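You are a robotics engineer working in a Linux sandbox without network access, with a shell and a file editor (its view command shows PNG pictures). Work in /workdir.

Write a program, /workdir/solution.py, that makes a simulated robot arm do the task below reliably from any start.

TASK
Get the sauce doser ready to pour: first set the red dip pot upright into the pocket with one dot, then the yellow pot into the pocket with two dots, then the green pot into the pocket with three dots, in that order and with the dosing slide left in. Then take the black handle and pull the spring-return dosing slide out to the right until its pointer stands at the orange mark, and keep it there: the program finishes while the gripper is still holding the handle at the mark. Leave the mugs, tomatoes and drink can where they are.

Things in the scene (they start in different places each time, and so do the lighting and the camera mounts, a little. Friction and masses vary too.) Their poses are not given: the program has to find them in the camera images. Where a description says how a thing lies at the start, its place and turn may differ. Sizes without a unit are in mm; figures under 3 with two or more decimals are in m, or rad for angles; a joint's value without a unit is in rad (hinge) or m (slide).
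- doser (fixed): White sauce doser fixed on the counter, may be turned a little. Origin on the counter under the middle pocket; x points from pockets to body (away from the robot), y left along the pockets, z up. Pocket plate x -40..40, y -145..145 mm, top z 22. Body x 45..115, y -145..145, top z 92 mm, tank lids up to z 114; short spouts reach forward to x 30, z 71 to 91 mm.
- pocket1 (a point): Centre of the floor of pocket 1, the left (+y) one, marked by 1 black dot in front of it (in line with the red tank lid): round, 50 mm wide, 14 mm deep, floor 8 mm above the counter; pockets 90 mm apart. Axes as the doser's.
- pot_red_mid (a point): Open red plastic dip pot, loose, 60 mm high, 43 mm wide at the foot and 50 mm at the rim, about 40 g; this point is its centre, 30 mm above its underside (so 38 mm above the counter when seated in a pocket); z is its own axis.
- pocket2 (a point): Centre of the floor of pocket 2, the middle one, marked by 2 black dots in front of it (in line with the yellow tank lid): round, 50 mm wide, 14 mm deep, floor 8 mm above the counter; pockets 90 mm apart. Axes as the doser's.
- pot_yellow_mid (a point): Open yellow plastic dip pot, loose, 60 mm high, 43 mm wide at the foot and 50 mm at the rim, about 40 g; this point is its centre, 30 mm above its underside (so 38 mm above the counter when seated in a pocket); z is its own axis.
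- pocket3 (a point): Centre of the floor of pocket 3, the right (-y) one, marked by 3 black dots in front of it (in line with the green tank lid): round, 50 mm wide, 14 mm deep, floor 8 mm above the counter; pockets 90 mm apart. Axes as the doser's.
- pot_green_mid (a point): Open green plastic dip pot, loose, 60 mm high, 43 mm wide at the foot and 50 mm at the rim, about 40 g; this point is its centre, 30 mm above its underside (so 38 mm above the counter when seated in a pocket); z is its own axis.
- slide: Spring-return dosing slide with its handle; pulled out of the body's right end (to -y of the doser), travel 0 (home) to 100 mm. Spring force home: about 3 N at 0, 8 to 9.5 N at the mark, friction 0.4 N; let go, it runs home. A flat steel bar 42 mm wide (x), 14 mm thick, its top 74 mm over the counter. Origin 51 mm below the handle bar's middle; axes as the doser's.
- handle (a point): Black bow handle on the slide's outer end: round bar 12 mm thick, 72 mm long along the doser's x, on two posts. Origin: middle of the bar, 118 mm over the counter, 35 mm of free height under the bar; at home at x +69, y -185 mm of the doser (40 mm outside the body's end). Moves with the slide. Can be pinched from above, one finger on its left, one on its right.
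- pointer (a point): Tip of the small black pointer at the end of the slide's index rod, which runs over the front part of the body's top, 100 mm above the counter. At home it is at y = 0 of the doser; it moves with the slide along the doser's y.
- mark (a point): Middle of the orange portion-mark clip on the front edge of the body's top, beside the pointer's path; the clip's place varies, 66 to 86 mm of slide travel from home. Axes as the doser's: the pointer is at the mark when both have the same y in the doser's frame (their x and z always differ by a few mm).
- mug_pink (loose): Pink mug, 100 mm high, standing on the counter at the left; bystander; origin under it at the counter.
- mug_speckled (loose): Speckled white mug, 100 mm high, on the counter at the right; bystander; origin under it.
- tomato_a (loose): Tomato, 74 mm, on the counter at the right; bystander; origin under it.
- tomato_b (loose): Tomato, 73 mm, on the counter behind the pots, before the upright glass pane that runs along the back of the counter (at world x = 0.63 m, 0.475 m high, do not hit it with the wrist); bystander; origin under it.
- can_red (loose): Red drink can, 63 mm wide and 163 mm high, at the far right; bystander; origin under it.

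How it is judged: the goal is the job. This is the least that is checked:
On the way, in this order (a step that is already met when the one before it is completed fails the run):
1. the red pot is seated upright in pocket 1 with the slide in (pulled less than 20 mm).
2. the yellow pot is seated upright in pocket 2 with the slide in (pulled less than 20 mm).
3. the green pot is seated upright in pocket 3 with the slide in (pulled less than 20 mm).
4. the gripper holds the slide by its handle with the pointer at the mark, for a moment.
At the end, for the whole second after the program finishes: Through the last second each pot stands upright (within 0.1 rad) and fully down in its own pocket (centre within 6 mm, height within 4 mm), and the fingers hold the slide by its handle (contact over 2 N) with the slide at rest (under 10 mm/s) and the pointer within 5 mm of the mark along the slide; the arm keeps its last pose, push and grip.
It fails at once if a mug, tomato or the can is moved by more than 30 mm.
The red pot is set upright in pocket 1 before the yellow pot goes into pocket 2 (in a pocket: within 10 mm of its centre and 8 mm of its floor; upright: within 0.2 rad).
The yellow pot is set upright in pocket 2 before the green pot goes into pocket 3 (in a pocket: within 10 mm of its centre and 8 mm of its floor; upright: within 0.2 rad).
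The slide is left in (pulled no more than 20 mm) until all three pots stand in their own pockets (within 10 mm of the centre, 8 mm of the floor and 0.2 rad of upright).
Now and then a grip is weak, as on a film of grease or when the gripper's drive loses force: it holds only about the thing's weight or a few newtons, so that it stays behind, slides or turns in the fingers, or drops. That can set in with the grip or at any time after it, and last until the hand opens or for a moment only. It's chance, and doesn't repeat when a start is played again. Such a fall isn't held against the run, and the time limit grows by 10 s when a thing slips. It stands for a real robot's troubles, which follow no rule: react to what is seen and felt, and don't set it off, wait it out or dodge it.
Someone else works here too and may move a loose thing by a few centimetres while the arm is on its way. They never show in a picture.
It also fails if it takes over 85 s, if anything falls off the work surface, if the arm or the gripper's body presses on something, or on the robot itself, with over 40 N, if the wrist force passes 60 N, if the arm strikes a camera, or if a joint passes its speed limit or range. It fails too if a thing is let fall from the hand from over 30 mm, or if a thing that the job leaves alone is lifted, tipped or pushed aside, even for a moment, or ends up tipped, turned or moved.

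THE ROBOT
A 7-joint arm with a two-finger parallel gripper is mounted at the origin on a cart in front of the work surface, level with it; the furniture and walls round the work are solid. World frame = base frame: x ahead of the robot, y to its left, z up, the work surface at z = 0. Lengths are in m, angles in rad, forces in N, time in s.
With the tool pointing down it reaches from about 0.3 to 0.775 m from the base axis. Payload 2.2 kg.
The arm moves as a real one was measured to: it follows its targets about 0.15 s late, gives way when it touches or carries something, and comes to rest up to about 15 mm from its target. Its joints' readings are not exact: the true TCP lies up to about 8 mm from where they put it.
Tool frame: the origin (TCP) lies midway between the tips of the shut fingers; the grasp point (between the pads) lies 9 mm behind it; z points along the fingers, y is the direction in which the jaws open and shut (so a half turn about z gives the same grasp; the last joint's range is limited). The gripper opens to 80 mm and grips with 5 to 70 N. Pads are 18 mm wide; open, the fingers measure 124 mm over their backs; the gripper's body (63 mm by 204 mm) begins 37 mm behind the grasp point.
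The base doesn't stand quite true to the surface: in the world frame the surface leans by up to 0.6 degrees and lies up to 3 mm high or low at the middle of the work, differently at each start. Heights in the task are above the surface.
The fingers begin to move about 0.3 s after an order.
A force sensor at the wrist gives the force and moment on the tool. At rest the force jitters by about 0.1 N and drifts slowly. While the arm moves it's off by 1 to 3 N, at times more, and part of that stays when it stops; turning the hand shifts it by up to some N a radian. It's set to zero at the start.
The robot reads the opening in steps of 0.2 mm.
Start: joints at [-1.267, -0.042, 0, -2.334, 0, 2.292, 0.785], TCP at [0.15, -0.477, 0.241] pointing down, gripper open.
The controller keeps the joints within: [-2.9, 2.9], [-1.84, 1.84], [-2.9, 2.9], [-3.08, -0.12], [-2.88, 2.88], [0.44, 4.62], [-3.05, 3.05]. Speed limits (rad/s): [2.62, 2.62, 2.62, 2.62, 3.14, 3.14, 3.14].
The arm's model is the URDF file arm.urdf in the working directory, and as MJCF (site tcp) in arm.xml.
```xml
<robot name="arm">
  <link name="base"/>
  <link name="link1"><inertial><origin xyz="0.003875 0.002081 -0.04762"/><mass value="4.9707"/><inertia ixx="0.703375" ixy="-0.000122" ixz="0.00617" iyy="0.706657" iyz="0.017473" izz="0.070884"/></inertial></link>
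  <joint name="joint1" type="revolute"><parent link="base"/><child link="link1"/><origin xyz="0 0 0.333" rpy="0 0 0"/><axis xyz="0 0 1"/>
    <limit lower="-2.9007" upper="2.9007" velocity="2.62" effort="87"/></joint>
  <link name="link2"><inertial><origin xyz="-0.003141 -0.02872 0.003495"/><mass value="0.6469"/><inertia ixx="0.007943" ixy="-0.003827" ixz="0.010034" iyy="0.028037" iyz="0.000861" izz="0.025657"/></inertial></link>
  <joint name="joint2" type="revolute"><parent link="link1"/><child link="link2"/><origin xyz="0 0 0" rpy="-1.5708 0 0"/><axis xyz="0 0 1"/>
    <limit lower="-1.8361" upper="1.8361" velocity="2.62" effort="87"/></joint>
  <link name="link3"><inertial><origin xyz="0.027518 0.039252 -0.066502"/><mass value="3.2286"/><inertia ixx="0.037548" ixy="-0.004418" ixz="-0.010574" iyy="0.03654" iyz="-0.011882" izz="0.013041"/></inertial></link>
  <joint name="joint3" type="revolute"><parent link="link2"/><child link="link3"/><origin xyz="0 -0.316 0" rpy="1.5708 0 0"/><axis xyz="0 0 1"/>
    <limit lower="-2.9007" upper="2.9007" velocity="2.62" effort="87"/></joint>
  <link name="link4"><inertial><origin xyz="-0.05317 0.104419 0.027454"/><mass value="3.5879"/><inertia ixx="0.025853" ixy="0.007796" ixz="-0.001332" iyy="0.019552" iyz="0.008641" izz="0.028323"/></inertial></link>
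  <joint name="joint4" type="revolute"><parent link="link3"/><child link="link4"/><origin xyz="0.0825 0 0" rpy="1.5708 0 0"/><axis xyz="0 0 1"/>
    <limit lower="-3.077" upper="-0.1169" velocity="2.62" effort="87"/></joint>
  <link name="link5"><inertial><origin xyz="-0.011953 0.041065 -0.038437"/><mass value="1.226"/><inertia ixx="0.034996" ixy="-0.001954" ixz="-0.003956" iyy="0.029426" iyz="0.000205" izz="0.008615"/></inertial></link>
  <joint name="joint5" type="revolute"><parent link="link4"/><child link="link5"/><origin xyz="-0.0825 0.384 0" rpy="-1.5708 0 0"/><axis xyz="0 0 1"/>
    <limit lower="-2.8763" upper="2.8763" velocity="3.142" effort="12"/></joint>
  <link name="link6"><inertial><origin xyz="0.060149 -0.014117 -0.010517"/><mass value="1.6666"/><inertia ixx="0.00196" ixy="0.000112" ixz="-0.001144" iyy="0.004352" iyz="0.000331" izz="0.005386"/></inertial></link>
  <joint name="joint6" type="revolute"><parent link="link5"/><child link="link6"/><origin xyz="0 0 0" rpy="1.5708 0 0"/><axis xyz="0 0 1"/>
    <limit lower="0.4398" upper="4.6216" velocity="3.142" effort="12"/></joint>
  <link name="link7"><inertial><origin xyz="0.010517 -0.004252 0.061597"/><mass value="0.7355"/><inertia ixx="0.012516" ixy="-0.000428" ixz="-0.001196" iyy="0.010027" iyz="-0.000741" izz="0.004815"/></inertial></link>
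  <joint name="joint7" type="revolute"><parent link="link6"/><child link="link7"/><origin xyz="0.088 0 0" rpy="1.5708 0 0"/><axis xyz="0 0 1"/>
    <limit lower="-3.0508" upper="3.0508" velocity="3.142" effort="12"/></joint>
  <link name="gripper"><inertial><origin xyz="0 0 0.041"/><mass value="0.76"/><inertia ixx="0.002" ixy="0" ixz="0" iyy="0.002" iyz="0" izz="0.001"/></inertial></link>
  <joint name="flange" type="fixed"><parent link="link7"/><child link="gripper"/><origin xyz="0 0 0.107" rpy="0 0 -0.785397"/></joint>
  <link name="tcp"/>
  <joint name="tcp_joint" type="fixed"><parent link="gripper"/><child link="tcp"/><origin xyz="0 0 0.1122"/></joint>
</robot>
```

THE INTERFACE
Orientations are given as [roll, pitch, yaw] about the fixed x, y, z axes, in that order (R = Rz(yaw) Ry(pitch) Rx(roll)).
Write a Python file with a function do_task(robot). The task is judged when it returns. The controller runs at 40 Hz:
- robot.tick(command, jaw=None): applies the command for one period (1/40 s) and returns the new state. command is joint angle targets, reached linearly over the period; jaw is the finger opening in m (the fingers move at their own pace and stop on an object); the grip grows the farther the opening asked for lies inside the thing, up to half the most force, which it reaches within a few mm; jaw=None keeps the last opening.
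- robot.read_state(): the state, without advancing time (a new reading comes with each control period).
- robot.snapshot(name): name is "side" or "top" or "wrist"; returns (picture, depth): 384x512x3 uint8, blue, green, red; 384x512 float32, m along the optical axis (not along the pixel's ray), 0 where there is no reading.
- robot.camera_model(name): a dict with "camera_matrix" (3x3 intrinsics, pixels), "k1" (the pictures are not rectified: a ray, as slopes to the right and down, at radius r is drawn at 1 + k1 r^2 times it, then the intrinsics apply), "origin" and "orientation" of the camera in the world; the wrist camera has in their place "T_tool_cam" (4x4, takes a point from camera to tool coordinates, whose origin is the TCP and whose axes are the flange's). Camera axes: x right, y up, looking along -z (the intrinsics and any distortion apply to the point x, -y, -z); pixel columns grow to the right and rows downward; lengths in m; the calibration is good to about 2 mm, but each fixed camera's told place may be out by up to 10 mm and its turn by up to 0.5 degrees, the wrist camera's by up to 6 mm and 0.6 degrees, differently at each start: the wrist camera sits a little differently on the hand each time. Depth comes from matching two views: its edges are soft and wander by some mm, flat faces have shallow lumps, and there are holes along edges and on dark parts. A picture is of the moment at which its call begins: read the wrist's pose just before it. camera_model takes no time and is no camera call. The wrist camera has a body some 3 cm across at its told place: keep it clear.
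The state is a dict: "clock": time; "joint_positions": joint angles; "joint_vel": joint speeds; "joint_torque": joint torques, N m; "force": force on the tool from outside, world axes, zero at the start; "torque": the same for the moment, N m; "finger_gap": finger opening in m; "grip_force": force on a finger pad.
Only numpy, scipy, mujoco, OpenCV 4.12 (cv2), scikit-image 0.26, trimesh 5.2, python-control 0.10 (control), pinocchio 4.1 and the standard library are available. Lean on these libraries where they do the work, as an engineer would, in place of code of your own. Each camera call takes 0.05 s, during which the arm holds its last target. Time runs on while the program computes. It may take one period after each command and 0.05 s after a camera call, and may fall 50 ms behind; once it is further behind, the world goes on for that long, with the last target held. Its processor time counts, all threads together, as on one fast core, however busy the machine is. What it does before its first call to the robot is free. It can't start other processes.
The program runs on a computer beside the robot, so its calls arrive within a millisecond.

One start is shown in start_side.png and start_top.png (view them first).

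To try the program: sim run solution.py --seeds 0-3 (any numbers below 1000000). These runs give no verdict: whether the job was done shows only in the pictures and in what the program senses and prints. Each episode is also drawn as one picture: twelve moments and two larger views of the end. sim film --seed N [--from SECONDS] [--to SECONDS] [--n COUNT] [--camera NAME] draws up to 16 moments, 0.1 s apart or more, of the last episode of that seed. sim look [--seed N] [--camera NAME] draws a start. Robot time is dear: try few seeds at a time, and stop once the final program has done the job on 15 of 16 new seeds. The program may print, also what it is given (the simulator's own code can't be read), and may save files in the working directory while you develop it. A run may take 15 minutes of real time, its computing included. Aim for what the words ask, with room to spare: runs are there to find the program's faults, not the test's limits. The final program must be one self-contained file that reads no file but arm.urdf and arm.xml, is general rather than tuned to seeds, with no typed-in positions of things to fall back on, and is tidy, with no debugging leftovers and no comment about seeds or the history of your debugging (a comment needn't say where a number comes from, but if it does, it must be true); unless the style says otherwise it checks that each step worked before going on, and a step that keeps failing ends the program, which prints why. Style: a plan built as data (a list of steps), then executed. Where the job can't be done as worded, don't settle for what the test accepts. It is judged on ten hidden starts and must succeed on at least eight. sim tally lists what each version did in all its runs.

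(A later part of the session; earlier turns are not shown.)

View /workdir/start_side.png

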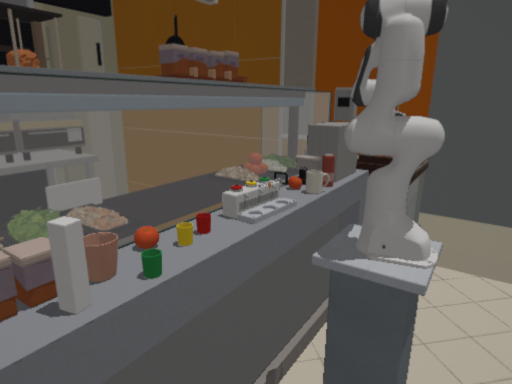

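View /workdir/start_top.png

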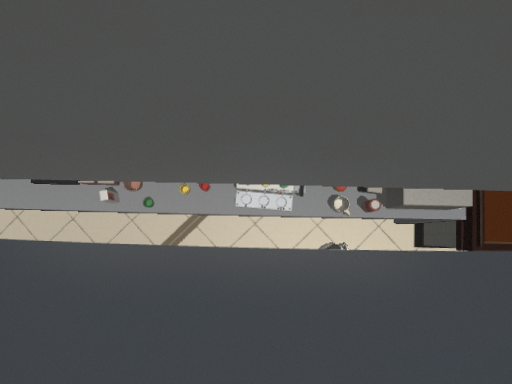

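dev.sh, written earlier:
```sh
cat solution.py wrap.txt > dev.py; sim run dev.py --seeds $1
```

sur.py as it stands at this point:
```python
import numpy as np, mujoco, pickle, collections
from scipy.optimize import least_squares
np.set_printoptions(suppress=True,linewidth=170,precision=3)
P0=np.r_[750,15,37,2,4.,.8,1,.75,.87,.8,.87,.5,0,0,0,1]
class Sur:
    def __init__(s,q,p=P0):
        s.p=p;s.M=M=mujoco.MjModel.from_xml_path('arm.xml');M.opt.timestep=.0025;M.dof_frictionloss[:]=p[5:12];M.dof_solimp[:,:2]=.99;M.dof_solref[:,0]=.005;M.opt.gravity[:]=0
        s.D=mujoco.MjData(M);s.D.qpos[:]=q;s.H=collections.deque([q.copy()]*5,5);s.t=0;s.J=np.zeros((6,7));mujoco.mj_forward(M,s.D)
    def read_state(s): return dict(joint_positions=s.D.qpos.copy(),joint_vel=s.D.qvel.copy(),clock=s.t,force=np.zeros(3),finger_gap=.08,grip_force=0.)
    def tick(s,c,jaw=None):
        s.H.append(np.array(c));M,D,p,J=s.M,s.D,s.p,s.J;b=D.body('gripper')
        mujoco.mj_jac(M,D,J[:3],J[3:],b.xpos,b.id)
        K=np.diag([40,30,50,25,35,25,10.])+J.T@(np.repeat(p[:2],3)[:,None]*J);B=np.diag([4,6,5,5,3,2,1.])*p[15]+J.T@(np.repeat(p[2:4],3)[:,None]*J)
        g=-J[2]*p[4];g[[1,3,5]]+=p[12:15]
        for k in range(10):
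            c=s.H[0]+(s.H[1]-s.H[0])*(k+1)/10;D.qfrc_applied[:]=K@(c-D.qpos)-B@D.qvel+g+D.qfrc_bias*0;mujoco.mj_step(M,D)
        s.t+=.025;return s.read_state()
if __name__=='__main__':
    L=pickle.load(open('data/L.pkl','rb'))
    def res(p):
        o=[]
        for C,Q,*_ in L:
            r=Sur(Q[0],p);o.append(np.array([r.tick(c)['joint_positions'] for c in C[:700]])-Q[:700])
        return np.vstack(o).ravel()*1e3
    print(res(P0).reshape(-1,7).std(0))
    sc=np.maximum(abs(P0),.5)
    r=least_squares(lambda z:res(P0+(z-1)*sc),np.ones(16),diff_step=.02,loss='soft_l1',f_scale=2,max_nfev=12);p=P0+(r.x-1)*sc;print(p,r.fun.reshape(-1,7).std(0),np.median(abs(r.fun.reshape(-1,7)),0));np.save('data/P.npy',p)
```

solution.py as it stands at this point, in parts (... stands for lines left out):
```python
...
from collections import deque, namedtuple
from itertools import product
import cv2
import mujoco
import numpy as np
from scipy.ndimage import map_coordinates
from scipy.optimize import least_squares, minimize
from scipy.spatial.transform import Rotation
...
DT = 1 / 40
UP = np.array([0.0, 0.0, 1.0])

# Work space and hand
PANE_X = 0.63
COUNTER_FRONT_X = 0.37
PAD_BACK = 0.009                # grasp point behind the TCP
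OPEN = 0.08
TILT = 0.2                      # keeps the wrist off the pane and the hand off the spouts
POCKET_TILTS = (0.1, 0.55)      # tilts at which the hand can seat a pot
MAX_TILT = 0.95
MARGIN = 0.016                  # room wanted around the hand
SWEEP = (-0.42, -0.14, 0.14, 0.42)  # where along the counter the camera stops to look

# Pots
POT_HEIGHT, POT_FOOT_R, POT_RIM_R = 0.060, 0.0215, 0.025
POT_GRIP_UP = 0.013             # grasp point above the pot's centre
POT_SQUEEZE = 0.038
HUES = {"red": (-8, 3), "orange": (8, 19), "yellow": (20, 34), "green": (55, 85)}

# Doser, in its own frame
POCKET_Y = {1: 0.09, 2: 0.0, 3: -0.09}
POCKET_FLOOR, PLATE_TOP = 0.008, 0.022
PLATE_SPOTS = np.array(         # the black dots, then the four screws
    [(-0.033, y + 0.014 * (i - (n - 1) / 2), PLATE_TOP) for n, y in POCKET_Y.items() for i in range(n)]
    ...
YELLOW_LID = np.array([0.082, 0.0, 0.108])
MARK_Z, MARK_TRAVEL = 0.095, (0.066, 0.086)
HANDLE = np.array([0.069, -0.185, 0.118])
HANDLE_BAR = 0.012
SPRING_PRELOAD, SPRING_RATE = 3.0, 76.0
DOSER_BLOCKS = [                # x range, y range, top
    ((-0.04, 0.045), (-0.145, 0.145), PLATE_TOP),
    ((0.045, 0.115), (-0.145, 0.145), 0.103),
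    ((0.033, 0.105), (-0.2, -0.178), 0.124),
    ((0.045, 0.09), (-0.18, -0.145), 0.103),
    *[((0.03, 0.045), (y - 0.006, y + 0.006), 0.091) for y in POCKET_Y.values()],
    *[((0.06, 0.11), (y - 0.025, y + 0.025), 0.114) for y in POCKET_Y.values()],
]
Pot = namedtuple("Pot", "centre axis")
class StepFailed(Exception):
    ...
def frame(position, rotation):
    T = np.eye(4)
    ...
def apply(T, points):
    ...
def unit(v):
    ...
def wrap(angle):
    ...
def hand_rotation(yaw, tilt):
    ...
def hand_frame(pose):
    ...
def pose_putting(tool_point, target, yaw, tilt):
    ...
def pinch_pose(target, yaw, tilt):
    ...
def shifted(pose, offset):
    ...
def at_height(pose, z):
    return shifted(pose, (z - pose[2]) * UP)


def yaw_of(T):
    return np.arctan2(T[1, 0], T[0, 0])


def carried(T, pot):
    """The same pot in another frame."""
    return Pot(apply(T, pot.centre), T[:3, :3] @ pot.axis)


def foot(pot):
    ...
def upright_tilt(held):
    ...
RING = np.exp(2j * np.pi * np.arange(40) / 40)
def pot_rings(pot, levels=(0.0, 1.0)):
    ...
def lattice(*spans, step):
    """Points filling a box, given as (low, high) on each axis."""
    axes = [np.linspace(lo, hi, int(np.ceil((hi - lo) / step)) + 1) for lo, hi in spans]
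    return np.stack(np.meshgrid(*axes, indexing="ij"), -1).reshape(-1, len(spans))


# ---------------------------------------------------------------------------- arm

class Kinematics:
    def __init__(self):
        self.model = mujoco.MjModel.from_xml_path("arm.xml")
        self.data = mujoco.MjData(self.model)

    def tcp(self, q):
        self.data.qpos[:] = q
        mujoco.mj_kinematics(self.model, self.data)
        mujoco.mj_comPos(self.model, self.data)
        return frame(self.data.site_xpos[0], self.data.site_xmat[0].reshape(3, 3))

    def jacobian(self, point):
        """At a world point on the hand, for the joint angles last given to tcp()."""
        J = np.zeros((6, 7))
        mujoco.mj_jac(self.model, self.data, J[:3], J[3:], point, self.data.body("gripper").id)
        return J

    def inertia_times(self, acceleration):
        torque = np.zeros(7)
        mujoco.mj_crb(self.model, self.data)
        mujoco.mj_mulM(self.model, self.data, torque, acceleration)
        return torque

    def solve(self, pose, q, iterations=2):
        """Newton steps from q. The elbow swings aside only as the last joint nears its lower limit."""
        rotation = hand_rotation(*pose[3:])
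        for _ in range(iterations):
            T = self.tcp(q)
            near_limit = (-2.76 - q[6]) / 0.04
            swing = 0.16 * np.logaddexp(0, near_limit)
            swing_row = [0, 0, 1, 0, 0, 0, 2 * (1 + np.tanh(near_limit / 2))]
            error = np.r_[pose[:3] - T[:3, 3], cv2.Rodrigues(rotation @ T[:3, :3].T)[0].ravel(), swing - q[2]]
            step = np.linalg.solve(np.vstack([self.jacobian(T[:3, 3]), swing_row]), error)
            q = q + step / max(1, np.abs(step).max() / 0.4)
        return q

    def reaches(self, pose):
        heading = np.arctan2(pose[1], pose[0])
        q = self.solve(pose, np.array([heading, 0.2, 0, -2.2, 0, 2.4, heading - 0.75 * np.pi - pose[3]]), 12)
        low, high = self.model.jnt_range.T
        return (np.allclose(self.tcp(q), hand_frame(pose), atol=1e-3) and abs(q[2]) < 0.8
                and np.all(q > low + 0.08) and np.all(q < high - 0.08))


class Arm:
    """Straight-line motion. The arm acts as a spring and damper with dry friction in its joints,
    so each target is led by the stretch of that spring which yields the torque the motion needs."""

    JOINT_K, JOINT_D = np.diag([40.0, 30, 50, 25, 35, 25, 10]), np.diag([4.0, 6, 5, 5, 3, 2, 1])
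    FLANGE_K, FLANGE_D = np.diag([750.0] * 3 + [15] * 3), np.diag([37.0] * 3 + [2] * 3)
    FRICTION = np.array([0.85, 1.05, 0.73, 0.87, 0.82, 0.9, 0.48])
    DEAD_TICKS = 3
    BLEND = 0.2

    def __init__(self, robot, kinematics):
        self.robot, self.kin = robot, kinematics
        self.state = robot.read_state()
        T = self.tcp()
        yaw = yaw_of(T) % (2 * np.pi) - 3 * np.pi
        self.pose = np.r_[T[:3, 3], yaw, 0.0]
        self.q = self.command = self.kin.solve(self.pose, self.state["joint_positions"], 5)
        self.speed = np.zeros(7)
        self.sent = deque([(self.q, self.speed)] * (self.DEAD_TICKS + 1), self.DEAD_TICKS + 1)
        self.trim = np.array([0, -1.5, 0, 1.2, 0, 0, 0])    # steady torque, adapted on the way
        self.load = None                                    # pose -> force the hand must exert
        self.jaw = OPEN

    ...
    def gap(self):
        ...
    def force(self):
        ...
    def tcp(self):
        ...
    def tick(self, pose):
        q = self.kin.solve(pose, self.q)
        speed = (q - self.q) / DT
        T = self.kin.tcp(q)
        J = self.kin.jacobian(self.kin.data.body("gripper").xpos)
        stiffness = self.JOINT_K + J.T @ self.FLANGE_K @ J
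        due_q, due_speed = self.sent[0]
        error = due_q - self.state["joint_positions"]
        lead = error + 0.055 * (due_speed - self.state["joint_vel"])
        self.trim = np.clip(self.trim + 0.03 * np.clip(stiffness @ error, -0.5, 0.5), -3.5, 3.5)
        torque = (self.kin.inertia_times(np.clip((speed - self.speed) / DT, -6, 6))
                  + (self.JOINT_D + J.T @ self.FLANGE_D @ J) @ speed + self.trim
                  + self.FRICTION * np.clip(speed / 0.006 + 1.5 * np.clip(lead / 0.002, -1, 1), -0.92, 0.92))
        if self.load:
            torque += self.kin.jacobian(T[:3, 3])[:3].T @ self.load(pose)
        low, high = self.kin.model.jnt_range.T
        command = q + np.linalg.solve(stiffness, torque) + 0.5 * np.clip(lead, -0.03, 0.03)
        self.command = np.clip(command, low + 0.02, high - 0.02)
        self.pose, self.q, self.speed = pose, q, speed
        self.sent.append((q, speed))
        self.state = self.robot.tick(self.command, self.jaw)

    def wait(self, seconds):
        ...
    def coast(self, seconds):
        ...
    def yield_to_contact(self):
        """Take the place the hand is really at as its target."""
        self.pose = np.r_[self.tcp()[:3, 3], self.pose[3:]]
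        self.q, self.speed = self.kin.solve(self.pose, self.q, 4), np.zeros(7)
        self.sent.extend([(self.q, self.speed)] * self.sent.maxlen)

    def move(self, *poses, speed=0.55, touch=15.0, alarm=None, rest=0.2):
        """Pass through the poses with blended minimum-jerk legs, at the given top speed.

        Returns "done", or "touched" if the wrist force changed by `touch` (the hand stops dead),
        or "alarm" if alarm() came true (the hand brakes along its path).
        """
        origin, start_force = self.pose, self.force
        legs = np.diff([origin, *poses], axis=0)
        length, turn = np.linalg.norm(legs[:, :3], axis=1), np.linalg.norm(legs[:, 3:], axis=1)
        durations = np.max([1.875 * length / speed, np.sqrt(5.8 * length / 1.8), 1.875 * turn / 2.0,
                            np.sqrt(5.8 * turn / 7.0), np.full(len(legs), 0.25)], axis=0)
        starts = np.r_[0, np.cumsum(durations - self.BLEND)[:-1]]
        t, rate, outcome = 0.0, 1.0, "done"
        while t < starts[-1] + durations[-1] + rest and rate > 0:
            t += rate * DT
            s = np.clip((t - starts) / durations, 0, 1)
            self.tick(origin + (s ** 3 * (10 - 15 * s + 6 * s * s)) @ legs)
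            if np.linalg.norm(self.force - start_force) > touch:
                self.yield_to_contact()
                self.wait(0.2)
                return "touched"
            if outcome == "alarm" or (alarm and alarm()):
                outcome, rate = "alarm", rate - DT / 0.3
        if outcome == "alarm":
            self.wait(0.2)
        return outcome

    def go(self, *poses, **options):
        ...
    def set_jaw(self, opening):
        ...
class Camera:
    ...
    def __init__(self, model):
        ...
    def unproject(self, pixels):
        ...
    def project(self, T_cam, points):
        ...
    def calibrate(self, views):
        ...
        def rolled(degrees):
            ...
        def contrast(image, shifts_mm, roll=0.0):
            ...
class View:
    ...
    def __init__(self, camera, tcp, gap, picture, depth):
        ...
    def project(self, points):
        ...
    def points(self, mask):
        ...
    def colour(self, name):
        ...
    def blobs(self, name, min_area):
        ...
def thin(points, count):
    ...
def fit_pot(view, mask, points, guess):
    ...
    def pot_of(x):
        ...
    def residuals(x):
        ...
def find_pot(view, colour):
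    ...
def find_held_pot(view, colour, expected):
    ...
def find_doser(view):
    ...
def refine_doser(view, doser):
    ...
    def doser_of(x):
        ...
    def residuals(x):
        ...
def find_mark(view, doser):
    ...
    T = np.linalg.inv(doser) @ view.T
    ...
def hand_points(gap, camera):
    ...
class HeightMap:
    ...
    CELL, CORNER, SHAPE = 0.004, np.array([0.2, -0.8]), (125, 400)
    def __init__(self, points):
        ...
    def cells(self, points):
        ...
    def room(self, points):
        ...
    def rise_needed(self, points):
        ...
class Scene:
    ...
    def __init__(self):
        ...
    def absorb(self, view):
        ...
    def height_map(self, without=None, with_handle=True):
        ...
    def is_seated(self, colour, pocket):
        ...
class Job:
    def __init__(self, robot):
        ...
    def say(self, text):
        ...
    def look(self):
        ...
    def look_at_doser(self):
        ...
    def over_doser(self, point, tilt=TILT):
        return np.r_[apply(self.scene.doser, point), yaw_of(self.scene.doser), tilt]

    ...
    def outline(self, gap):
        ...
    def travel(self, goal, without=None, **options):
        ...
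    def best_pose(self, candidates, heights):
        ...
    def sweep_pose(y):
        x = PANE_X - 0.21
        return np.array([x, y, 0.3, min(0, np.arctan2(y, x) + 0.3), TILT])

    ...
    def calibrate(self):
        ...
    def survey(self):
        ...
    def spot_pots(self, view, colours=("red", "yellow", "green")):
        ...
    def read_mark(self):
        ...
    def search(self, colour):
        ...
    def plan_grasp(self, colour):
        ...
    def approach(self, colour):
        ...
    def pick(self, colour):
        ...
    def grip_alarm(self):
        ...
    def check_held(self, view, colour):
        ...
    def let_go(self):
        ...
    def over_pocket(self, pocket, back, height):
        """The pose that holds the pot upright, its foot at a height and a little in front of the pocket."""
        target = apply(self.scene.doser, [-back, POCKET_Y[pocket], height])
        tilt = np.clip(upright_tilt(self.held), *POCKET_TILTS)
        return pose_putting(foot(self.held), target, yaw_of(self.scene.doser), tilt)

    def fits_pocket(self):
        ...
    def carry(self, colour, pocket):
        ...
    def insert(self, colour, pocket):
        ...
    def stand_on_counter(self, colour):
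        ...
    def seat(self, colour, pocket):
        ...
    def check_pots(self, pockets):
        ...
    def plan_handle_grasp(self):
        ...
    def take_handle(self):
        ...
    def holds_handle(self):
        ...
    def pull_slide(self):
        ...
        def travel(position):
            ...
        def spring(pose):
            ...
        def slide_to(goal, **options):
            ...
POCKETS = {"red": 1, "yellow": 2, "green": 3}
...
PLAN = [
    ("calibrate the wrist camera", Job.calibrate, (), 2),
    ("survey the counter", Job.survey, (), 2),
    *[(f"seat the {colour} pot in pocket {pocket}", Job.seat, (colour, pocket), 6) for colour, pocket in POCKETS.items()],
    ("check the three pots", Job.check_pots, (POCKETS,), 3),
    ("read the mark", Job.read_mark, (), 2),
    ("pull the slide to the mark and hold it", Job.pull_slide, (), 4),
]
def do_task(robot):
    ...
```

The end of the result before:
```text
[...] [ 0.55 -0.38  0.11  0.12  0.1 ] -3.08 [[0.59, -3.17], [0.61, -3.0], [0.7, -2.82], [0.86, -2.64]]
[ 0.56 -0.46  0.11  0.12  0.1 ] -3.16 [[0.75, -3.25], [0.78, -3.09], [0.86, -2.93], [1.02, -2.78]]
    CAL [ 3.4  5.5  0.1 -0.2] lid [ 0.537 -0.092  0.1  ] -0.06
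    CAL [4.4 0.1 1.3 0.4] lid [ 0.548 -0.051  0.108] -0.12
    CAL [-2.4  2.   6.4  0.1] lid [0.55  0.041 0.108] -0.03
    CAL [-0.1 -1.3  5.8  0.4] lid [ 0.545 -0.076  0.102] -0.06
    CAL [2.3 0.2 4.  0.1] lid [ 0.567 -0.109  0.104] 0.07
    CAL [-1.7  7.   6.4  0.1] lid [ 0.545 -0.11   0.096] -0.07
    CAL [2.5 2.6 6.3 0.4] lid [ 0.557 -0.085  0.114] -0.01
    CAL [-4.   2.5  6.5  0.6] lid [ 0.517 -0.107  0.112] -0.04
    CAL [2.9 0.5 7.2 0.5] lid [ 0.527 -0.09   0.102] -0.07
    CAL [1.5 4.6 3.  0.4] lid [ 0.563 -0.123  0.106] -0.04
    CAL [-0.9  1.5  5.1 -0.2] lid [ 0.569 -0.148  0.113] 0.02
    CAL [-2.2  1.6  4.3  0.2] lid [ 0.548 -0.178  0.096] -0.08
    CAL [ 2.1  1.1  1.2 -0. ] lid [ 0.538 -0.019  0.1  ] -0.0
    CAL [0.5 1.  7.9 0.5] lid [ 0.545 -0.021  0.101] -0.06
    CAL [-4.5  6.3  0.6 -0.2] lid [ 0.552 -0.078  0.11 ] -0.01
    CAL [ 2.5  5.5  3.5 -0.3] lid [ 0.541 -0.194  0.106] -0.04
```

```bash
cd /workdir; python3 - <<'E'
s=open('solution.py').read()
a=s.index("    def solve(self, pose, q");b=s.index("class Arm:")
s=s[:a]+'''    def solve(self, pose, q, iterations=2, relax=0.02):
        """Least-motion steps from q. The spare freedom eases the elbow upright and keeps joints off their limits."""
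        rotation = hand_rotation(*pose[3:])
        low, high = self.model.jnt_range.T
        for _ in range(iterations):
            T = self.tcp(q)
            J = self.jacobian(T[:3, 3])
            error = np.r_[pose[:3] - T[:3, 3], cv2.Rodrigues(rotation @ T[:3, :3].T)[0].ravel()]
            below, above = (np.exp(np.minimum(3.5 - room / 0.07, 2.5)) for room in (q - low, high - q))
            ease = 1 / (1 + 3 * (below + above))
            drift = -relax * ease * (q * [0, 0, 0.5, 0, 0.5, 0, 0] + 1.5 * (above - below))
            step = drift + ease * (J.T @ np.linalg.solve(J * ease @ J.T + 1e-7 * np.eye(6), error - J @ drift))
            q = q + step / max(1, np.abs(step).max() / 0.4)
        return q

    def reaches(self, pose):
        heading = np.arctan2(pose[1], pose[0])
        q = np.array([heading, 0.2, 0, -2.2, 0, 2.4, np.clip(heading - 0.75 * np.pi - pose[3], -2.8, 2.8)])
        q = self.solve(pose, self.solve(pose, q, 12, relax=0.5), 2, relax=0)
        low, high = self.model.jnt_range.T
        return (np.allclose(self.tcp(q), hand_frame(pose), atol=1e-3) and abs(q[2]) < 1.0
                and np.all(q > low + 0.06) and np.all(q < high - 0.06))


'''+s[b:]
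s=s.replace('''        speed = (q - self.q) / DT
''','''        speed = (q - self.q) / DT
        speed /= max(1, np.abs(speed).max() / self.TOP_SPEED)
        q = self.q + speed * DT
''').replace("    BLEND = 0.2\n","    TOP_SPEED = 1.9\n    BLEND = 0.2\n")
s=s.replace('self.state["joint_positions"], 5)','self.state["joint_positions"], 5, relax=0)').replace("self.q, 4), np","self.q, 4, relax=0), np")
s=s.replace("q = self.kin.solve(pose, self.q)\n","q = self.kin.solve(pose, self.q, relax=0.015 * min(1, np.abs(pose - self.pose).max() / 0.002))\n")
s=s.replace("iterations=2, relax=0.02)","iterations=2, relax=0.0)").replace(", relax=0)",")")
s=s.replace("TILT = 0.2    ","TILT = 0.17   ").replace("POT_GRIP_UP = 0.013","POT_GRIP_UP = 0.016")
s=s.replace('''        return np.r_[apply(self.scene.doser, point), yaw_of(self.scene.doser), tilt]''','''        """A pose to look from, square to the doser as far as the last joint allows."""
        position = apply(self.scene.doser, point)
        return np.r_[position, min(yaw_of(self.scene.doser), easy_yaw(position)), tilt]''')
s=s.replace("min(0, np.arctan2(y, x) + 0.3)","min(0, easy_yaw([x, y]))")
s=s.replace('''def carried(T''','''def easy_yaw(position):
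    """The largest yaw that the last joint gives at a place without the elbow having to swing aside."""
    return np.arctan2(position[1], position[0]) + 0.35


def carried(T''')
s=s.replace('''        return pose_putting(foot(self.held), target, yaw_of(self.scene.doser), tilt)''','''        square = yaw_of(self.scene.doser)
        return pose_putting(foot(self.held), target, np.clip(easy_yaw(target) + 0.12, square - 0.1, square), tilt)''')
open('solution.py','w').write(s)
E
cat > ikt.py <<'E'
from solution import *
from sur import Sur
np.set_printoptions(suppress=True,precision=2,linewidth=170)
for dx,dy,yaw in((.46,-.2,.11),(.445,-.2,.0),(.48,-.2,-.1),(.445,.04,.1),(.46,-.1,0)):
    r=Sur(np.array([-1.267,-.037,0,-2.334,0,2.292,.785]),np.load('data/P.npy'));k=Kinematics();a=Arm(r,k);D=frame([dx,dy,0],Rotation.from_euler('z',yaw).as_matrix());print(dx,dy,yaw)
    tk=a.tick;mx=[0,0,0]
    def tick(p):
        tk(p);mx[0]=max(mx[0],abs(a.speed[:6]).max());mx[1]=min(mx[1],a.q[6]);mx[2]=max(mx[2],np.linalg.norm(a.tcp()[:3,3]-k.tcp(a.sent[0][0])[:3,3])*1e3)
    a.tick=tick
    def go(*p,**o):
        mx[:]=0,0,0;a.move(*[np.array(x) for x in p],**o);print('  ',np.array(p[-1]),a.q,np.array(mx),'err %.1f'%(np.linalg.norm(a.tcp()[:3,3]-a.pose[:3])*1e3),k.reaches(a.pose))
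    for y in SWEEP: go(Job.sweep_pose(y),speed=.7)
    go([.44,.3,.12,-1.2,.17],[.44,.3,.04,-1.2,.17])
    t=apply(D,[0,-.09,.045]);y=np.clip(easy_yaw(t)+.12,yaw-.1,yaw);p=np.r_[t,y,.17]
    go([.44,.3,.14,-1.2,.17],shifted(p,.095*UP),speed=.4);go(p);go(shifted(p,.075*UP))
    for pt,ti in(([-.01,0,.2],.17),([0,-.063,.19],.17),(HANDLE+[-.05,.015,.05],.1)):
        t=apply(D,pt);go(np.r_[t,min(yaw,easy_yaw(t)),ti])
    g=pinch_pose(apply(D,HANDLE),yaw,.1);go(shifted(g,.03*UP));go(g,speed=.12);go(shifted(g,-.086*D[:3,1]),speed=.09)
E
python3 ikt.py
```

```text
0.46 -0.2 0.11
   [ 0.42 -0.42  0.3  -0.44  0.17] [-0.96  0.07  0.16 -2.07  0.06  2.3  -2.76] [ 0.21 -2.76  0.9 ] err 0.2 True
   [ 0.42 -0.14  0.3   0.    0.17] [-0.49 -0.38  0.15 -2.56  0.16  2.34 -2.81] [ 1.04 -2.85  5.43] err 0.5 True
   [0.42 0.14 0.3  0.   0.17] [-0.18 -0.43  0.51 -2.56  0.21  2.33 -2.18] [ 0.79 -2.81  3.24] err 1.2 True
   [0.42 0.42 0.3  0.   0.17] [ 0.07  0.13  0.77 -2.03 -0.27  2.22 -1.37] [ 1.28 -2.18  2.76] err 0.8 True
   [ 0.44  0.3   0.04 -1.2   0.17] [ 0.4   0.49  0.21 -2.21 -0.52  2.59 -0.11] [ 0.68 -1.37  4.67] err 2.1 True
   [ 0.47 -0.29  0.14  0.01  0.17] [-1.1   0.28  0.52 -2.32 -0.09  2.7  -2.89] [ 1.9  -2.95  5.02] err 0.7 True
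   [ 0.47 -0.29  0.04  0.01  0.17] [-1.    0.52  0.38 -2.29 -0.31  2.89 -2.75] [ 0.78 -2.89  3.7 ] err 1.6 True
   [ 0.47 -0.29  0.12  0.01  0.17] [-1.2   0.35  0.6  -2.32 -0.24  2.74 -2.79] [ 0.82 -2.79  5.19] err 1.6 True
   [ 0.45 -0.2   0.2  -0.07  0.17] [-1.23 -0.06  0.81 -2.51  0.21  2.62 -2.88] [ 1.63 -2.88  8.  ] err 3.9 True
   [ 0.47 -0.26  0.19 -0.16  0.17] [-1.19  0.11  0.66 -2.38 -0.01  2.63 -2.72] [ 0.94 -2.88  4.98] err 2.1 True
   [ 0.5  -0.37  0.17 -0.29  0.1 ] [-1.07  0.39  0.44 -2.03 -0.2   2.47 -2.58] [ 1.1  -2.72  3.28] err 1.3 True
   [ 0.55 -0.38  0.14  0.11  0.1 ] [-1.15  0.63  0.59 -1.81 -0.39  2.39 -2.85] [ 0.75 -2.85  4.02] err 1.8 True
   [ 0.55 -0.38  0.11  0.11  0.1 ] [-1.16  0.69  0.6  -1.8  -0.47  2.42 -2.8 ] [ 0.27 -2.85  2.33] err 0.9 True
   [ 0.56 -0.46  0.11  0.11  0.1 ] [-1.28  0.93  0.75 -1.49 -0.65  2.23 -2.84] [ 0.33 -2.84  0.96] err 0.3 True
0.445 -0.2 0.0
   [ 0.42 -0.42  0.3  -0.44  0.17] [-0.96  0.07  0.16 -2.07  0.06  2.3  -2.76] [ 0.21 -2.76  0.9 ] err 0.2 True
   [ 0.42 -0.14  0.3   0.    0.17] [-0.49 -0.38  0.15 -2.56  0.16  2.34 -2.81] [ 1.04 -2.85  5.43] err 0.5 True
   [0.42 0.14 0.3  0.   0.17] [-0.18 -0.43  0.51 -2.56  0.21  2.33 -2.18] [ 0.79 -2.81  3.24] err 1.2 True
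   [0.42 0.42 0.3  0.   0.17] [ 0.07  0.13  0.77 -2.03 -0.27  2.22 -1.37] [ 1.28 -2.18  2.76] err 0.8 True
   [ 0.44  0.3   0.04 -1.2   0.17] [ 0.4   0.49  0.21 -2.21 -0.52  2.59 -0.11] [ 0.68 -1.37  4.67] err 2.1 True
   [ 0.45 -0.29  0.14 -0.1   0.17] [-0.92  0.2   0.33 -2.4   0.05  2.74 -2.9 ] [ 1.67 -2.92  5.02] err 0.9 True
   [ 0.45 -0.29  0.04 -0.1   0.17] [-0.91  0.46  0.28 -2.37 -0.17  2.95 -2.76] [ 0.86 -2.9   3.97] err 1.4 True
   [ 0.45 -0.29  0.12 -0.1   0.17] [-1.1   0.27  0.49 -2.4  -0.11  2.79 -2.79] [ 0.76 -2.79  5.04] err 1.8 True
   [ 0.43 -0.2   0.2  -0.08  0.17] [-1.05 -0.1   0.62 -2.56  0.24  2.63 -2.9 ] [ 1.36 -2.9   7.  ] err 2.6 True
   [ 0.45 -0.26  0.19 -0.18  0.17] [-1.03  0.05  0.49 -2.44  0.08  2.64 -2.79] [ 0.61 -2.9   5.3 ] err 2.1 True
   [ 0.46 -0.37  0.17 -0.32  0.1 ] [-1.    0.31  0.32 -2.13 -0.1   2.51 -2.65] [ 0.99 -2.79  3.18] err 1.4 True
   [ 0.51 -0.39  0.14  0.    0.1 ] [-1.11  0.53  0.48 -1.92 -0.27  2.46 -2.84] [ 0.76 -2.85  4.15] err 1.8 True
   [ 0.51 -0.39  0.11  0.    0.1 ] [-1.13  0.6   0.5  -1.92 -0.35  2.5  -2.8 ] [ 0.27 -2.84  2.41] err 0.8 True
   [ 0.51 -0.47  0.11  0.    0.1 ] [-1.3   0.8   0.64 -1.65 -0.52  2.34 -2.82] [ 0.28 -2.82  0.72] err 0.2 True
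0.48 -0.2 -0.1
   [ 0.42 -0.42  0.3  -0.44  0.17] [-0.96  0.07  0.16 -2.07  0.06  2.3  -2.76] [ 0.21 -2.76  0.9 ] err 0.2 True
   [ 0.42 -0.14  0.3   0.    0.17] [-0.49 -0.38  0.15 -2.56  0.16  2.34 -2.81] [ 1.04 -2.85  5.43] err 0.5 True
   [0.42 0.14 0.3  0.   0.17] [-0.18 -0.43  0.51 -2.56  0.21  2.33 -2.18] [ 0.79 -2.81  3.24] err 1.2 True
   [0.42 0.42 0.3  0.   0.17] [ 0.07  0.13  0.77 -2.03 -0.27  2.22 -1.37] [ 1.28 -2.18  2.76] err 0.8 True
   [ 0.44  0.3   0.04 -1.2   0.17] [ 0.4   0.49  0.21 -2.21 -0.52  2.59 -0.11] [ 0.68 -1.37  4.67] err 2.1 True
   [ 0.47 -0.29  0.14 -0.1   0.17] [-0.81  0.25  0.25 -2.33  0.04  2.72 -2.87] [ 1.18 -2.88  5.02] err 0.6 True
   [ 0.47 -0.29  0.04 -0.1   0.17] [-0.84  0.49  0.24 -2.3  -0.13  2.92 -2.76] [ 0.82 -2.87  4.18] err 1.5 True
   [ 0.47 -0.29  0.12 -0.1   0.17] [-0.98  0.31  0.4  -2.33 -0.1   2.76 -2.77] [ 0.69 -2.77  5.  ] err 2.0 True
   [ 0.47 -0.2   0.2  -0.1   0.17] [-0.92  0.    0.52 -2.46  0.1   2.62 -2.75] [ 0.94 -2.77  4.81] err 1.6 True
   [ 0.47 -0.26  0.19 -0.16  0.17] [-0.94  0.11  0.42 -2.36  0.03  2.62 -2.75] [ 0.45 -2.75  3.04] err 1.5 True
   [ 0.48 -0.37  0.17 -0.31  0.1 ] [-0.93  0.34  0.27 -2.07 -0.09  2.49 -2.66] [ 0.91 -2.75  3.01] err 1.4 True
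   [ 0.53 -0.39  0.14 -0.1   0.1 ] [-0.95  0.54  0.33 -1.86 -0.18  2.45 -2.79] [ 0.9  -2.79  4.08] err 1.6 True
   [ 0.53 -0.39  0.11 -0.1   0.1 ] [-0.97  0.6   0.34 -1.86 -0.23  2.5  -2.77] [ 0.23 -2.79  2.71] err 0.8 True
   [ 0.52 -0.48  0.11 -0.1   0.1 ] [-1.15  0.76  0.47 -1.62 -0.37  2.37 -2.8 ] [ 0.25 -2.8   0.74] err 0.2 True
0.445 0.04 0.1
   [ 0.42 -0.42  0.3  -0.44  0.17] [-0.96  0.07  0.16 -2.07  0.06  2.3  -2.76] [ 0.21 -2.76  0.9 ] err 0.2 True
   [ 0.42 -0.14  0.3   0.    0.17] [-0.49 -0.38  0.15 -2.56  0.16  2.34 -2.81] [ 1.04 -2.85  5.43] err 0.5 True
   [0.42 0.14 0.3  0.   0.17] [-0.18 -0.43  0.51 -2.56  0.21  2.33 -2.18] [ 0.79 -2.81  3.24] err 1.2 True
   [0.42 0.42 0.3  0.   0.17] [ 0.07  0.13  0.77 -2.03 -0.27  2.22 -1.37] [ 1.28 -2.18  2.76] err 0.8 True
   [ 0.44  0.3   0.04 -1.2   0.17] [ 0.4   0.49  0.21 -2.21 -0.52  2.59 -0.11] [ 0.68 -1.37  4.67] err 2.1 True
   [ 0.45 -0.05  0.14  0.1   0.17] [-0.05  0.02 -0.06 -2.66  0.12  2.84 -2.67] [ 0.77 -2.67  5.03] err 0.7 True
   [ 0.45 -0.05  0.04  0.1   0.17] [-0.17  0.32  0.08 -2.62  0.19  3.11 -2.74] [ 1.04 -2.76  4.03] err 1.3 True
   [ 0.45 -0.05  0.12  0.1   0.17] [-0.17  0.08  0.07 -2.66  0.12  2.9  -2.67] [ 0.94 -2.74  4.52] err 1.8 True
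   [0.44 0.04 0.2  0.1  0.17] [-0.06 -0.21  0.16 -2.7   0.07  2.67 -2.42] [ 0.86 -2.67  4.84] err 1.5 True
   [ 0.45 -0.02  0.19  0.1   0.17] [-0.1  -0.13  0.05 -2.66  0.07  2.69 -2.57] [ 0.43 -2.57  3.88] err 1.2 True
   [ 0.48 -0.13  0.17  0.09  0.1 ] [-0.2   0.06 -0.06 -2.47  0.08  2.62 -2.77] [ 0.61 -2.77  2.95] err 0.8 True
   [ 0.53 -0.14  0.14  0.1   0.1 ] [-0.25  0.25 -0.01 -2.29  0.08  2.63 -2.78] [ 0.81 -2.78  3.45] err 0.6 True
   [ 0.53 -0.14  0.11  0.1   0.1 ] [-0.3   0.31  0.04 -2.29  0.05  2.7  -2.76] [ 0.27 -2.78  2.58] err 0.6 True
   [ 0.54 -0.22  0.11  0.1   0.1 ] [-0.66  0.41  0.25 -2.16 -0.1   2.64 -2.8 ] [ 0.37 -2.8   0.66] err 0.1 True
0.46 -0.1 0
   [ 0.42 -0.42  0.3  -0.44  0.17] [-0.96  0.07  0.16 -2.07  0.06  2.3  -2.76] [ 0.21 -2.76  0.9 ] err 0.2 True
   [ 0.42 -0.14  0.3   0.    0.17] [-0.49 -0.38  0.15 -2.56  0.16  2.34 -2.81] [ 1.04 -2.85  5.43] err 0.5 True
   [0.42 0.14 0.3  0.   0.17] [-0.18 -0.43  0.51 -2.56  0.21  2.33 -2.18] [ 0.79 -2.81  3.24] err 1.2 True
   [0.42 0.42 0.3  0.   0.17] [ 0.07  0.13  0.77 -2.03 -0.27  2.22 -1.37] [ 1.28 -2.18  2.76] err 0.8 True
   [ 0.44  0.3   0.04 -1.2   0.17] [ 0.4   0.49  0.21 -2.21 -0.52  2.59 -0.11] [ 0.68 -1.37  4.67] err 2.1 True
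   [ 0.46 -0.19  0.14  0.    0.17] [-0.44  0.11  0.05 -2.52  0.17  2.78 -2.9 ] [ 1.41 -2.9   9.43] err 1.2 True
   [ 0.46 -0.19  0.04  0.    0.17] [-0.61  0.39  0.19 -2.49  0.    3.03 -2.8 ] [ 0.94 -2.9   4.18] err 1.4 True
   [ 0.46 -0.19  0.12  0.    0.17] [-0.79  0.18  0.37 -2.52  0.02  2.84 -2.8 ] [ 0.81 -2.8   4.86] err 2.0 True
   [ 0.45 -0.1   0.2   0.    0.17] [-0.66 -0.15  0.45 -2.62  0.21  2.65 -2.74] [ 1.  -2.8  4.7] err 1.6 True
   [ 0.46 -0.16  0.19  0.    0.17] [-0.64 -0.04  0.3  -2.54  0.15  2.66 -2.82] [ 0.53 -2.82  2.96] err 1.4 True
   [ 0.48 -0.27  0.17 -0.16  0.1 ] [-0.69  0.19  0.17 -2.29  0.01  2.57 -2.72] [ 0.78 -2.82  2.85] err 0.6 True
   [ 0.53 -0.29  0.14  0.    0.1 ] [-0.76  0.38  0.26 -2.1  -0.08  2.55 -2.81] [ 0.8  -2.81  4.1 ] err 1.1 True
   [ 0.53 -0.29  0.11  0.    0.1 ] [-0.79  0.45  0.29 -2.1  -0.14  2.61 -2.77] [ 0.26 -2.81  2.74] err 0.6 True
   [ 0.53 -0.37  0.11  0.    0.1 ] [-1.04  0.59  0.44 -1.9  -0.3   2.5  -2.8 ] [ 0.26 -2.8   0.64] err 0.1 True
```

```bash
cd /workdir; sed -i 's|relax=0.015 \* min(1, np.abs(pose - self.pose).max() / 0.002))|relax=0.05 * min(1, np.linalg.norm((pose - self.pose)[:3]) / 0.008) ** 2)|; s|np.minimum(3.5 - room / 0.07, 2.5)|np.minimum(3.5 - room / 0.055, 2.5)|; s|1.5 \* (above - below)|0.7 * (above - below)|; s|DT, -6, 6)|DT, -10, 10)|; s|5.8 \* length / 1.8|5.8 * length / 1.4|; s|position\[0\]) + 0.35|position[0]) + 0.3|; s|easy_yaw(target) + 0.12|easy_yaw(target) + 0.17|' solution.py; python3 ikt.py | sed -n '1,30p;61,75p'; sh dev.sh 2-3
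```

```text
0.46 -0.2 0.11
   [ 0.42 -0.42  0.3  -0.49  0.17] [-1.01  0.07  0.22 -2.08  0.05  2.31 -2.7 ] [ 0.2 -2.7  0.9] err 0.2 True
   [ 0.42 -0.14  0.3  -0.02  0.17] [-0.54 -0.39  0.2  -2.56  0.18  2.34 -2.8 ] [ 0.91 -2.81  3.79] err 0.5 True
   [0.42 0.14 0.3  0.   0.17] [-0.1  -0.42  0.43 -2.56  0.16  2.34 -2.15] [ 0.78 -2.8   2.21] err 0.9 True
   [0.42 0.42 0.3  0.   0.17] [ 0.32  0.11  0.51 -2.03 -0.22  2.23 -1.4 ] [ 1.   -2.15  2.19] err 0.8 True
   [ 0.44  0.3   0.04 -1.2   0.17] [ 0.59  0.48  0.03 -2.22 -0.37  2.63 -0.22] [ 0.72 -1.4   3.77] err 1.5 True
   [ 0.47 -0.29  0.14  0.01  0.17] [-0.82  0.25  0.26 -2.32  0.08  2.7  -3.01] [ 1.9  -3.01  3.76] err 0.8 True
   [ 0.47 -0.29  0.04  0.01  0.17] [-0.88  0.49  0.28 -2.3  -0.13  2.91 -2.88] [ 0.81 -3.01  3.53] err 0.8 True
   [ 0.47 -0.29  0.12  0.01  0.17] [-1.05  0.32  0.47 -2.32 -0.11  2.75 -2.88] [ 0.67 -2.88  3.84] err 1.1 True
   [ 0.45 -0.2   0.2  -0.12  0.17] [-0.93 -0.05  0.51 -2.52  0.15  2.63 -2.79] [ 1.01 -2.88  3.99] err 0.9 True
   [ 0.47 -0.26  0.19 -0.21  0.17] [-0.93  0.09  0.4  -2.38  0.03  2.63 -2.7 ] [ 0.52 -2.78  2.84] err 1.3 True
   [ 0.5  -0.37  0.17 -0.34  0.1 ] [-0.86  0.36  0.23 -2.03 -0.08  2.48 -2.61] [ 0.96 -2.7   2.49] err 0.7 True
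   [ 0.55 -0.38  0.14  0.11  0.1 ] [-1.    0.58  0.42 -1.82 -0.24  2.41 -2.94] [ 0.88 -2.94  3.89] err 1.4 True
   [ 0.55 -0.38  0.11  0.11  0.1 ] [-0.99  0.63  0.41 -1.81 -0.27  2.46 -2.92] [ 0.22 -2.94  2.52] err 0.9 True
   [ 0.56 -0.46  0.11  0.11  0.1 ] [-1.13  0.84  0.54 -1.51 -0.43  2.29 -2.95] [ 0.32 -2.95  0.82] err 0.3 True
0.445 -0.2 0.0
   [ 0.42 -0.42  0.3  -0.49  0.17] [-1.01  0.07  0.22 -2.08  0.05  2.31 -2.7 ] [ 0.2 -2.7  0.9] err 0.2 True
   [ 0.42 -0.14  0.3  -0.02  0.17] [-0.54 -0.39  0.2  -2.56  0.18  2.34 -2.8 ] [ 0.91 -2.81  3.79] err 0.5 True
   [0.42 0.14 0.3  0.   0.17] [-0.1  -0.42  0.43 -2.56  0.16  2.34 -2.15] [ 0.78 -2.8   2.21] err 0.9 True
   [0.42 0.42 0.3  0.   0.17] [ 0.32  0.11  0.51 -2.03 -0.22  2.23 -1.4 ] [ 1.   -2.15  2.19] err 0.8 True
   [ 0.44  0.3   0.04 -1.2   0.17] [ 0.59  0.48  0.03 -2.22 -0.37  2.63 -0.22] [ 0.72 -1.4   3.77] err 1.5 True
   [ 0.45 -0.29  0.14 -0.1   0.17] [-0.63  0.19  0.05 -2.4   0.18  2.73 -3.  ] [ 1.32 -3.    3.68] err 0.8 True
   [ 0.45 -0.29  0.04 -0.1   0.17] [-0.81  0.45  0.2  -2.37 -0.01  2.96 -2.88] [ 0.89 -3.    3.9 ] err 0.7 True
   [ 0.45 -0.29  0.12 -0.1   0.17] [-0.95  0.25  0.35 -2.4  -0.    2.79 -2.87] [ 0.64 -2.88  3.72] err 1.2 True
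   [ 0.43 -0.2   0.2  -0.13  0.17] [-0.82 -0.09  0.39 -2.56  0.17  2.64 -2.8 ] [ 0.92 -2.87  3.84] err 0.9 True
   [ 0.45 -0.26  0.19 -0.23  0.17] [-0.84  0.04  0.3  -2.44  0.08  2.64 -2.73] [ 0.47 -2.8   2.69] err 0.3 True
   [ 0.46 -0.37  0.17 -0.37  0.1 ] [-0.83  0.29  0.15 -2.13 -0.02  2.52 -2.65] [ 0.87 -2.73  2.43] err 0.7 True
   [ 0.51 -0.39  0.14  0.    0.1 ] [-0.96  0.5   0.32 -1.92 -0.14  2.47 -2.93] [ 0.77 -2.93  3.72] err 1.3 True
   [ 0.51 -0.39  0.11  0.    0.1 ] [-0.95  0.55  0.31 -1.92 -0.17  2.53 -2.91] [ 0.23 -2.93  2.59] err 0.7 True
   [ 0.51 -0.47  0.11  0.    0.1 ] [-1.13  0.73  0.43 -1.66 -0.31  2.39 -2.94] [ 0.28 -2.94  0.77] err 0.2 True
0.46 -0.1 0
   [ 0.42 -0.42  0.3  -0.49  0.17] [-1.01  0.07  0.22 -2.08  0.05  2.31 -2.7 ] [ 0.2 -2.7  0.9] err 0.2 True
   [ 0.42 -0.14  0.3  -0.02  0.17] [-0.54 -0.39  0.2  -2.56  0.18  2.34 -2.8 ] [ 0.91 -2.81  3.79] err 0.5 True
   [0.42 0.14 0.3  0.   0.17] [-0.1  -0.42  0.43 -2.56  0.16  2.34 -2.15] [ 0.78 -2.8   2.21] err 0.9 True
   [0.42 0.42 0.3  0.   0.17] [ 0.32  0.11  0.51 -2.03 -0.22  2.23 -1.4 ] [ 1.   -2.15  2.19] err 0.8 True
   [ 0.44  0.3   0.04 -1.2   0.17] [ 0.59  0.48  0.03 -2.22 -0.37  2.63 -0.22] [ 0.72 -1.4   3.77] err 1.5 True
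   [ 0.46 -0.19  0.14  0.    0.17] [-0.19  0.12 -0.19 -2.51  0.24  2.78 -2.95] [ 0.91 -2.95  4.2 ] err 0.7 True
   [ 0.46 -0.19  0.04  0.    0.17] [-0.54  0.39  0.14 -2.49  0.12  3.02 -2.89] [ 1.54 -2.96  4.08] err 0.7 True
   [ 0.46 -0.19  0.12  0.    0.17] [-0.63  0.17  0.23 -2.52  0.1   2.84 -2.85] [ 0.72 -2.89  3.58] err 1.1 True
   [ 0.45 -0.1   0.2   0.    0.17] [-0.47 -0.14  0.25 -2.62  0.15  2.65 -2.7 ] [ 0.82 -2.85  3.76] err 1.0 True
   [ 0.46 -0.16  0.19 -0.04  0.17] [-0.5  -0.04  0.16 -2.54  0.12  2.66 -2.76] [ 0.37 -2.76  2.58] err 0.3 True
   [ 0.48 -0.27  0.17 -0.21  0.1 ] [-0.56  0.18  0.05 -2.29  0.04  2.57 -2.7 ] [ 0.7  -2.76  2.37] err 0.7 True
   [ 0.53 -0.29  0.14  0.    0.1 ] [-0.62  0.37  0.12 -2.1   0.01  2.56 -2.87] [ 0.71 -2.87  3.43] err 1.2 True
   [ 0.53 -0.29  0.11  0.    0.1 ] [-0.63  0.43  0.13 -2.1  -0.01  2.62 -2.87] [ 0.24 -2.87  2.71] err 0.5 True
   [ 0.53 -0.37  0.11  0.    0.1 ] [-0.84  0.55  0.23 -1.91 -0.1   2.53 -2.92] [ 0.24 -2.92  0.49] err 0.2 True
seed 2: stopped at 85.00 s: out of time (85.0 s, 0.76 s of it while the program computed)
  peaks (forces smoothed over 0.04 s; joint_speed as a share of its limit): {'wrist_N': 14.96, 'joint_speed': 0.66}; upsets: ['pot_red was moved 19 mm at 8.5 s']
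  printed:
    [  4.0 s] camera mount corrected by [4.3 0.7 2.2] mm
    [  4.0 s] calibrate the wrist camera: done
    [  7.8 s] survey the counter: done
    [ 14.8 s] the red pot caught 5 mm above the pocket's floor
    [ 16.2 s] the red pot caught 4 mm above the pocket's floor
    [ 17.7 s] the red pot caught 5 mm above the pocket's floor
    [ 19.1 s] the red pot caught 4 mm above the pocket's floor
    [ 20.5 s] the red pot caught 4 mm above the pocket's floor
    [ 21.9 s] the red pot caught 5 mm above the pocket's floor
    [ 26.3 s] seat the red pot in pocket 1: the red pot had to be set down for a better grip
    [ 32.4 s] the red pot caught 4 mm above the pocket's floor
    [ 35.0 s] seat the red pot in pocket 1: done
    [ 44.2 s] the yellow pot caught 4 mm above the pocket's floor
    [ 45.6 s] the yellow pot caught 5 mm above the pocket's floor
    [ 47.0 s] the yellow pot caught 5 mm above the pocket's floor
    [ 48.4 s] the yellow pot caught 5 mm above the pocket's floor
    [ 49.8 s] the yellow pot caught 5 mm above the pocket's floor
    [ 51.2 s] the yellow pot caught 5 mm above the pocket's floor
    [ 56.0 s] seat the yellow pot in pocket 2: the yellow pot had to be set down for a better grip
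    [ 63.1 s] the yellow pot caught 5 mm above the pocket's floor
    [ 64.5 s] the yellow pot caught 5 mm above the pocket's floor
    [ 66.0 s] the yellow pot caught 5 mm above the pocket's floor
    [ 67.3 s] the yellow pot caught 4 mm above the pocket's floor
    [ 68.8 s] the yellow pot caught 4 mm above the pocket's floor
    [ 70.2 s] the yellow pot caught 4 mm above the pocket's floor
    [ 75.0 s] seat the yellow pot in pocket 2: the yellow pot had to be set down for a better grip
    [ 82.1 s] the yellow pot caught 4 mm above the pocket's floor
    [ 83.5 s] the yellow pot caught 5 mm above the pocket's floor
    [ 84.9 s] the yellow pot caught 5 mm above the pocket's floor
seed 3: stopped at 100.32 s: the program stopped with an error, or used up its computing time (100.32 s)
  peaks (forces smoothed over 0.04 s; joint_speed as a share of its limit): {'wrist_N': 18.08, 'joint_speed': 0.75}; upsets: ['pot_red was moved 25 mm at 6.2 s']
  printed:
    Traceback (most recent call last):
      File "/workdir/dev.py", line 1050, in do_task
        pickle.dump(dict(log=r.log,shots=r.shots,fits=r.fits,cm=robot.camera_model('wrist'),mount=j.camera.mount,doser=j.scene.doser,cloud=j.scene.cloud),open(name,'wb'))
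        ~~~~~~~~~~~^^^^^^^^^^^^^^^^^^^^^^^^^^^^^^^^^^^^^^^^^^^^^^^^^^^^^^^^^^^^^^^^^^^^^^^^^^^^^^^^^^^^^^^^^^^^^^^^^^^^^^^^^^^^^^^^^^^^^^^^^^^^^^^^^^^^^^^^^^^^^^^^^^^^^^^
    OSError: [Errno 27] File too large
    [  4.0 s] camera mount corrected by [-0.7  1.4  5.1] mm
    [  4.0 s] calibrate the wrist camera: done
    [  7.8 s] survey the counter: done
    [ 14.8 s] the red pot caught 4 mm above the pocket's floor
    [ 16.2 s] the red pot caught 5 mm above the pocket's floor
    [ 17.6 s] the red pot caught 5 mm above the pocket's floor
    [ 18.9 s] the red pot caught 5 mm above the pocket's floor
    [ 20.4 s] the red pot caught 5 mm above the pocket's floor
    [ 21.8 s] the red pot caught 5 mm above the pocket's floor
    [ 26.2 s] seat the red pot in pocket 1: the red pot had to be set down for a better grip
    [ 32.0 s] the red pot caught 6 mm above the pocket's floor
    [ 33.4 s] the red pot caught 6 mm above the pocket's floor
    [ 34.7 s] the red pot caught 5 mm above the pocket's floor
    [ 36.1 s] the red pot caught 5 mm above the pocket's floor
    [ 37.5 s] the red pot caught 6 mm above the pocket's floor
    [ 38.8 s] the red pot caught 6 mm above the pocket's floor
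    [ 43.1 s] seat the red pot in pocket 1: the red pot had to be set down for a better grip
    [ 47.2 s] the grip on the red pot has changed
    [ 48.6 s] seat the red pot in pocket 1: the red pot has slipped from the fingers
    [ 54.6 s] the red pot caught 5 mm above the pocket's floor
    [ 56.0 s] the red pot caught 5 mm above the pocket's floor
    [ 57.4 s] the red pot caught 5 mm above the pocket's floor
    [ 58.8 s] the red pot caught 5 mm above the pocket's floor
    [ 60.1 s] the red pot caught 5 mm above the pocket's floor
    [ 61.5 s] the red pot caught 5 mm above the pocket's floor
    [ 65.9 s] seat the red pot in pocket 1: the red pot had to be set down for a better grip
    [ 71.8 s] the red pot caught 5 mm above the pocket's floor
    [ 73.2 s] the red pot caught 5 mm above the pocket's floor
    [ 74.6 s] the red pot caught 5 mm above the pocket's floor
    [ 76.0 s] the red pot caught 5 mm above the pocket's floor
    [ 77.4 s] the red pot caught 5 mm above the pocket's floor
    [ 78.8 s] the red pot caught 5 mm above the pocket's floor
    [ 83.2 s] seat the red pot in pocket 1: the red pot had to be set down for a better grip
    [ 89.1 s] the red pot caught 5 mm above the pocket's floor
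    [ 90.5 s] the red pot caught 6 mm above the pocket's floor
    [ 91.8 s] the red pot caught 5 mm above the pocket's floor
    [ 93.2 s] the red pot caught 5 mm above the pocket's floor
    [ 94.6 s] the red pot caught 5 mm above the pocket's floor
    [ 96.0 s] the red pot caught 5 mm above the pocket's floor
    [100.3 s] seat the red pot in pocket 1: the red pot had to be set down for a better grip
    [100.3 s] giving up: could not seat the red pot in pocket 1 in 6 tries
    data/r_21307125.pkl
seed 2 drawn, picture: /workdir/pics/film_28_2.png
seed 3 drawn, picture: /workdir/pics/film_28_3.png
2 run
```

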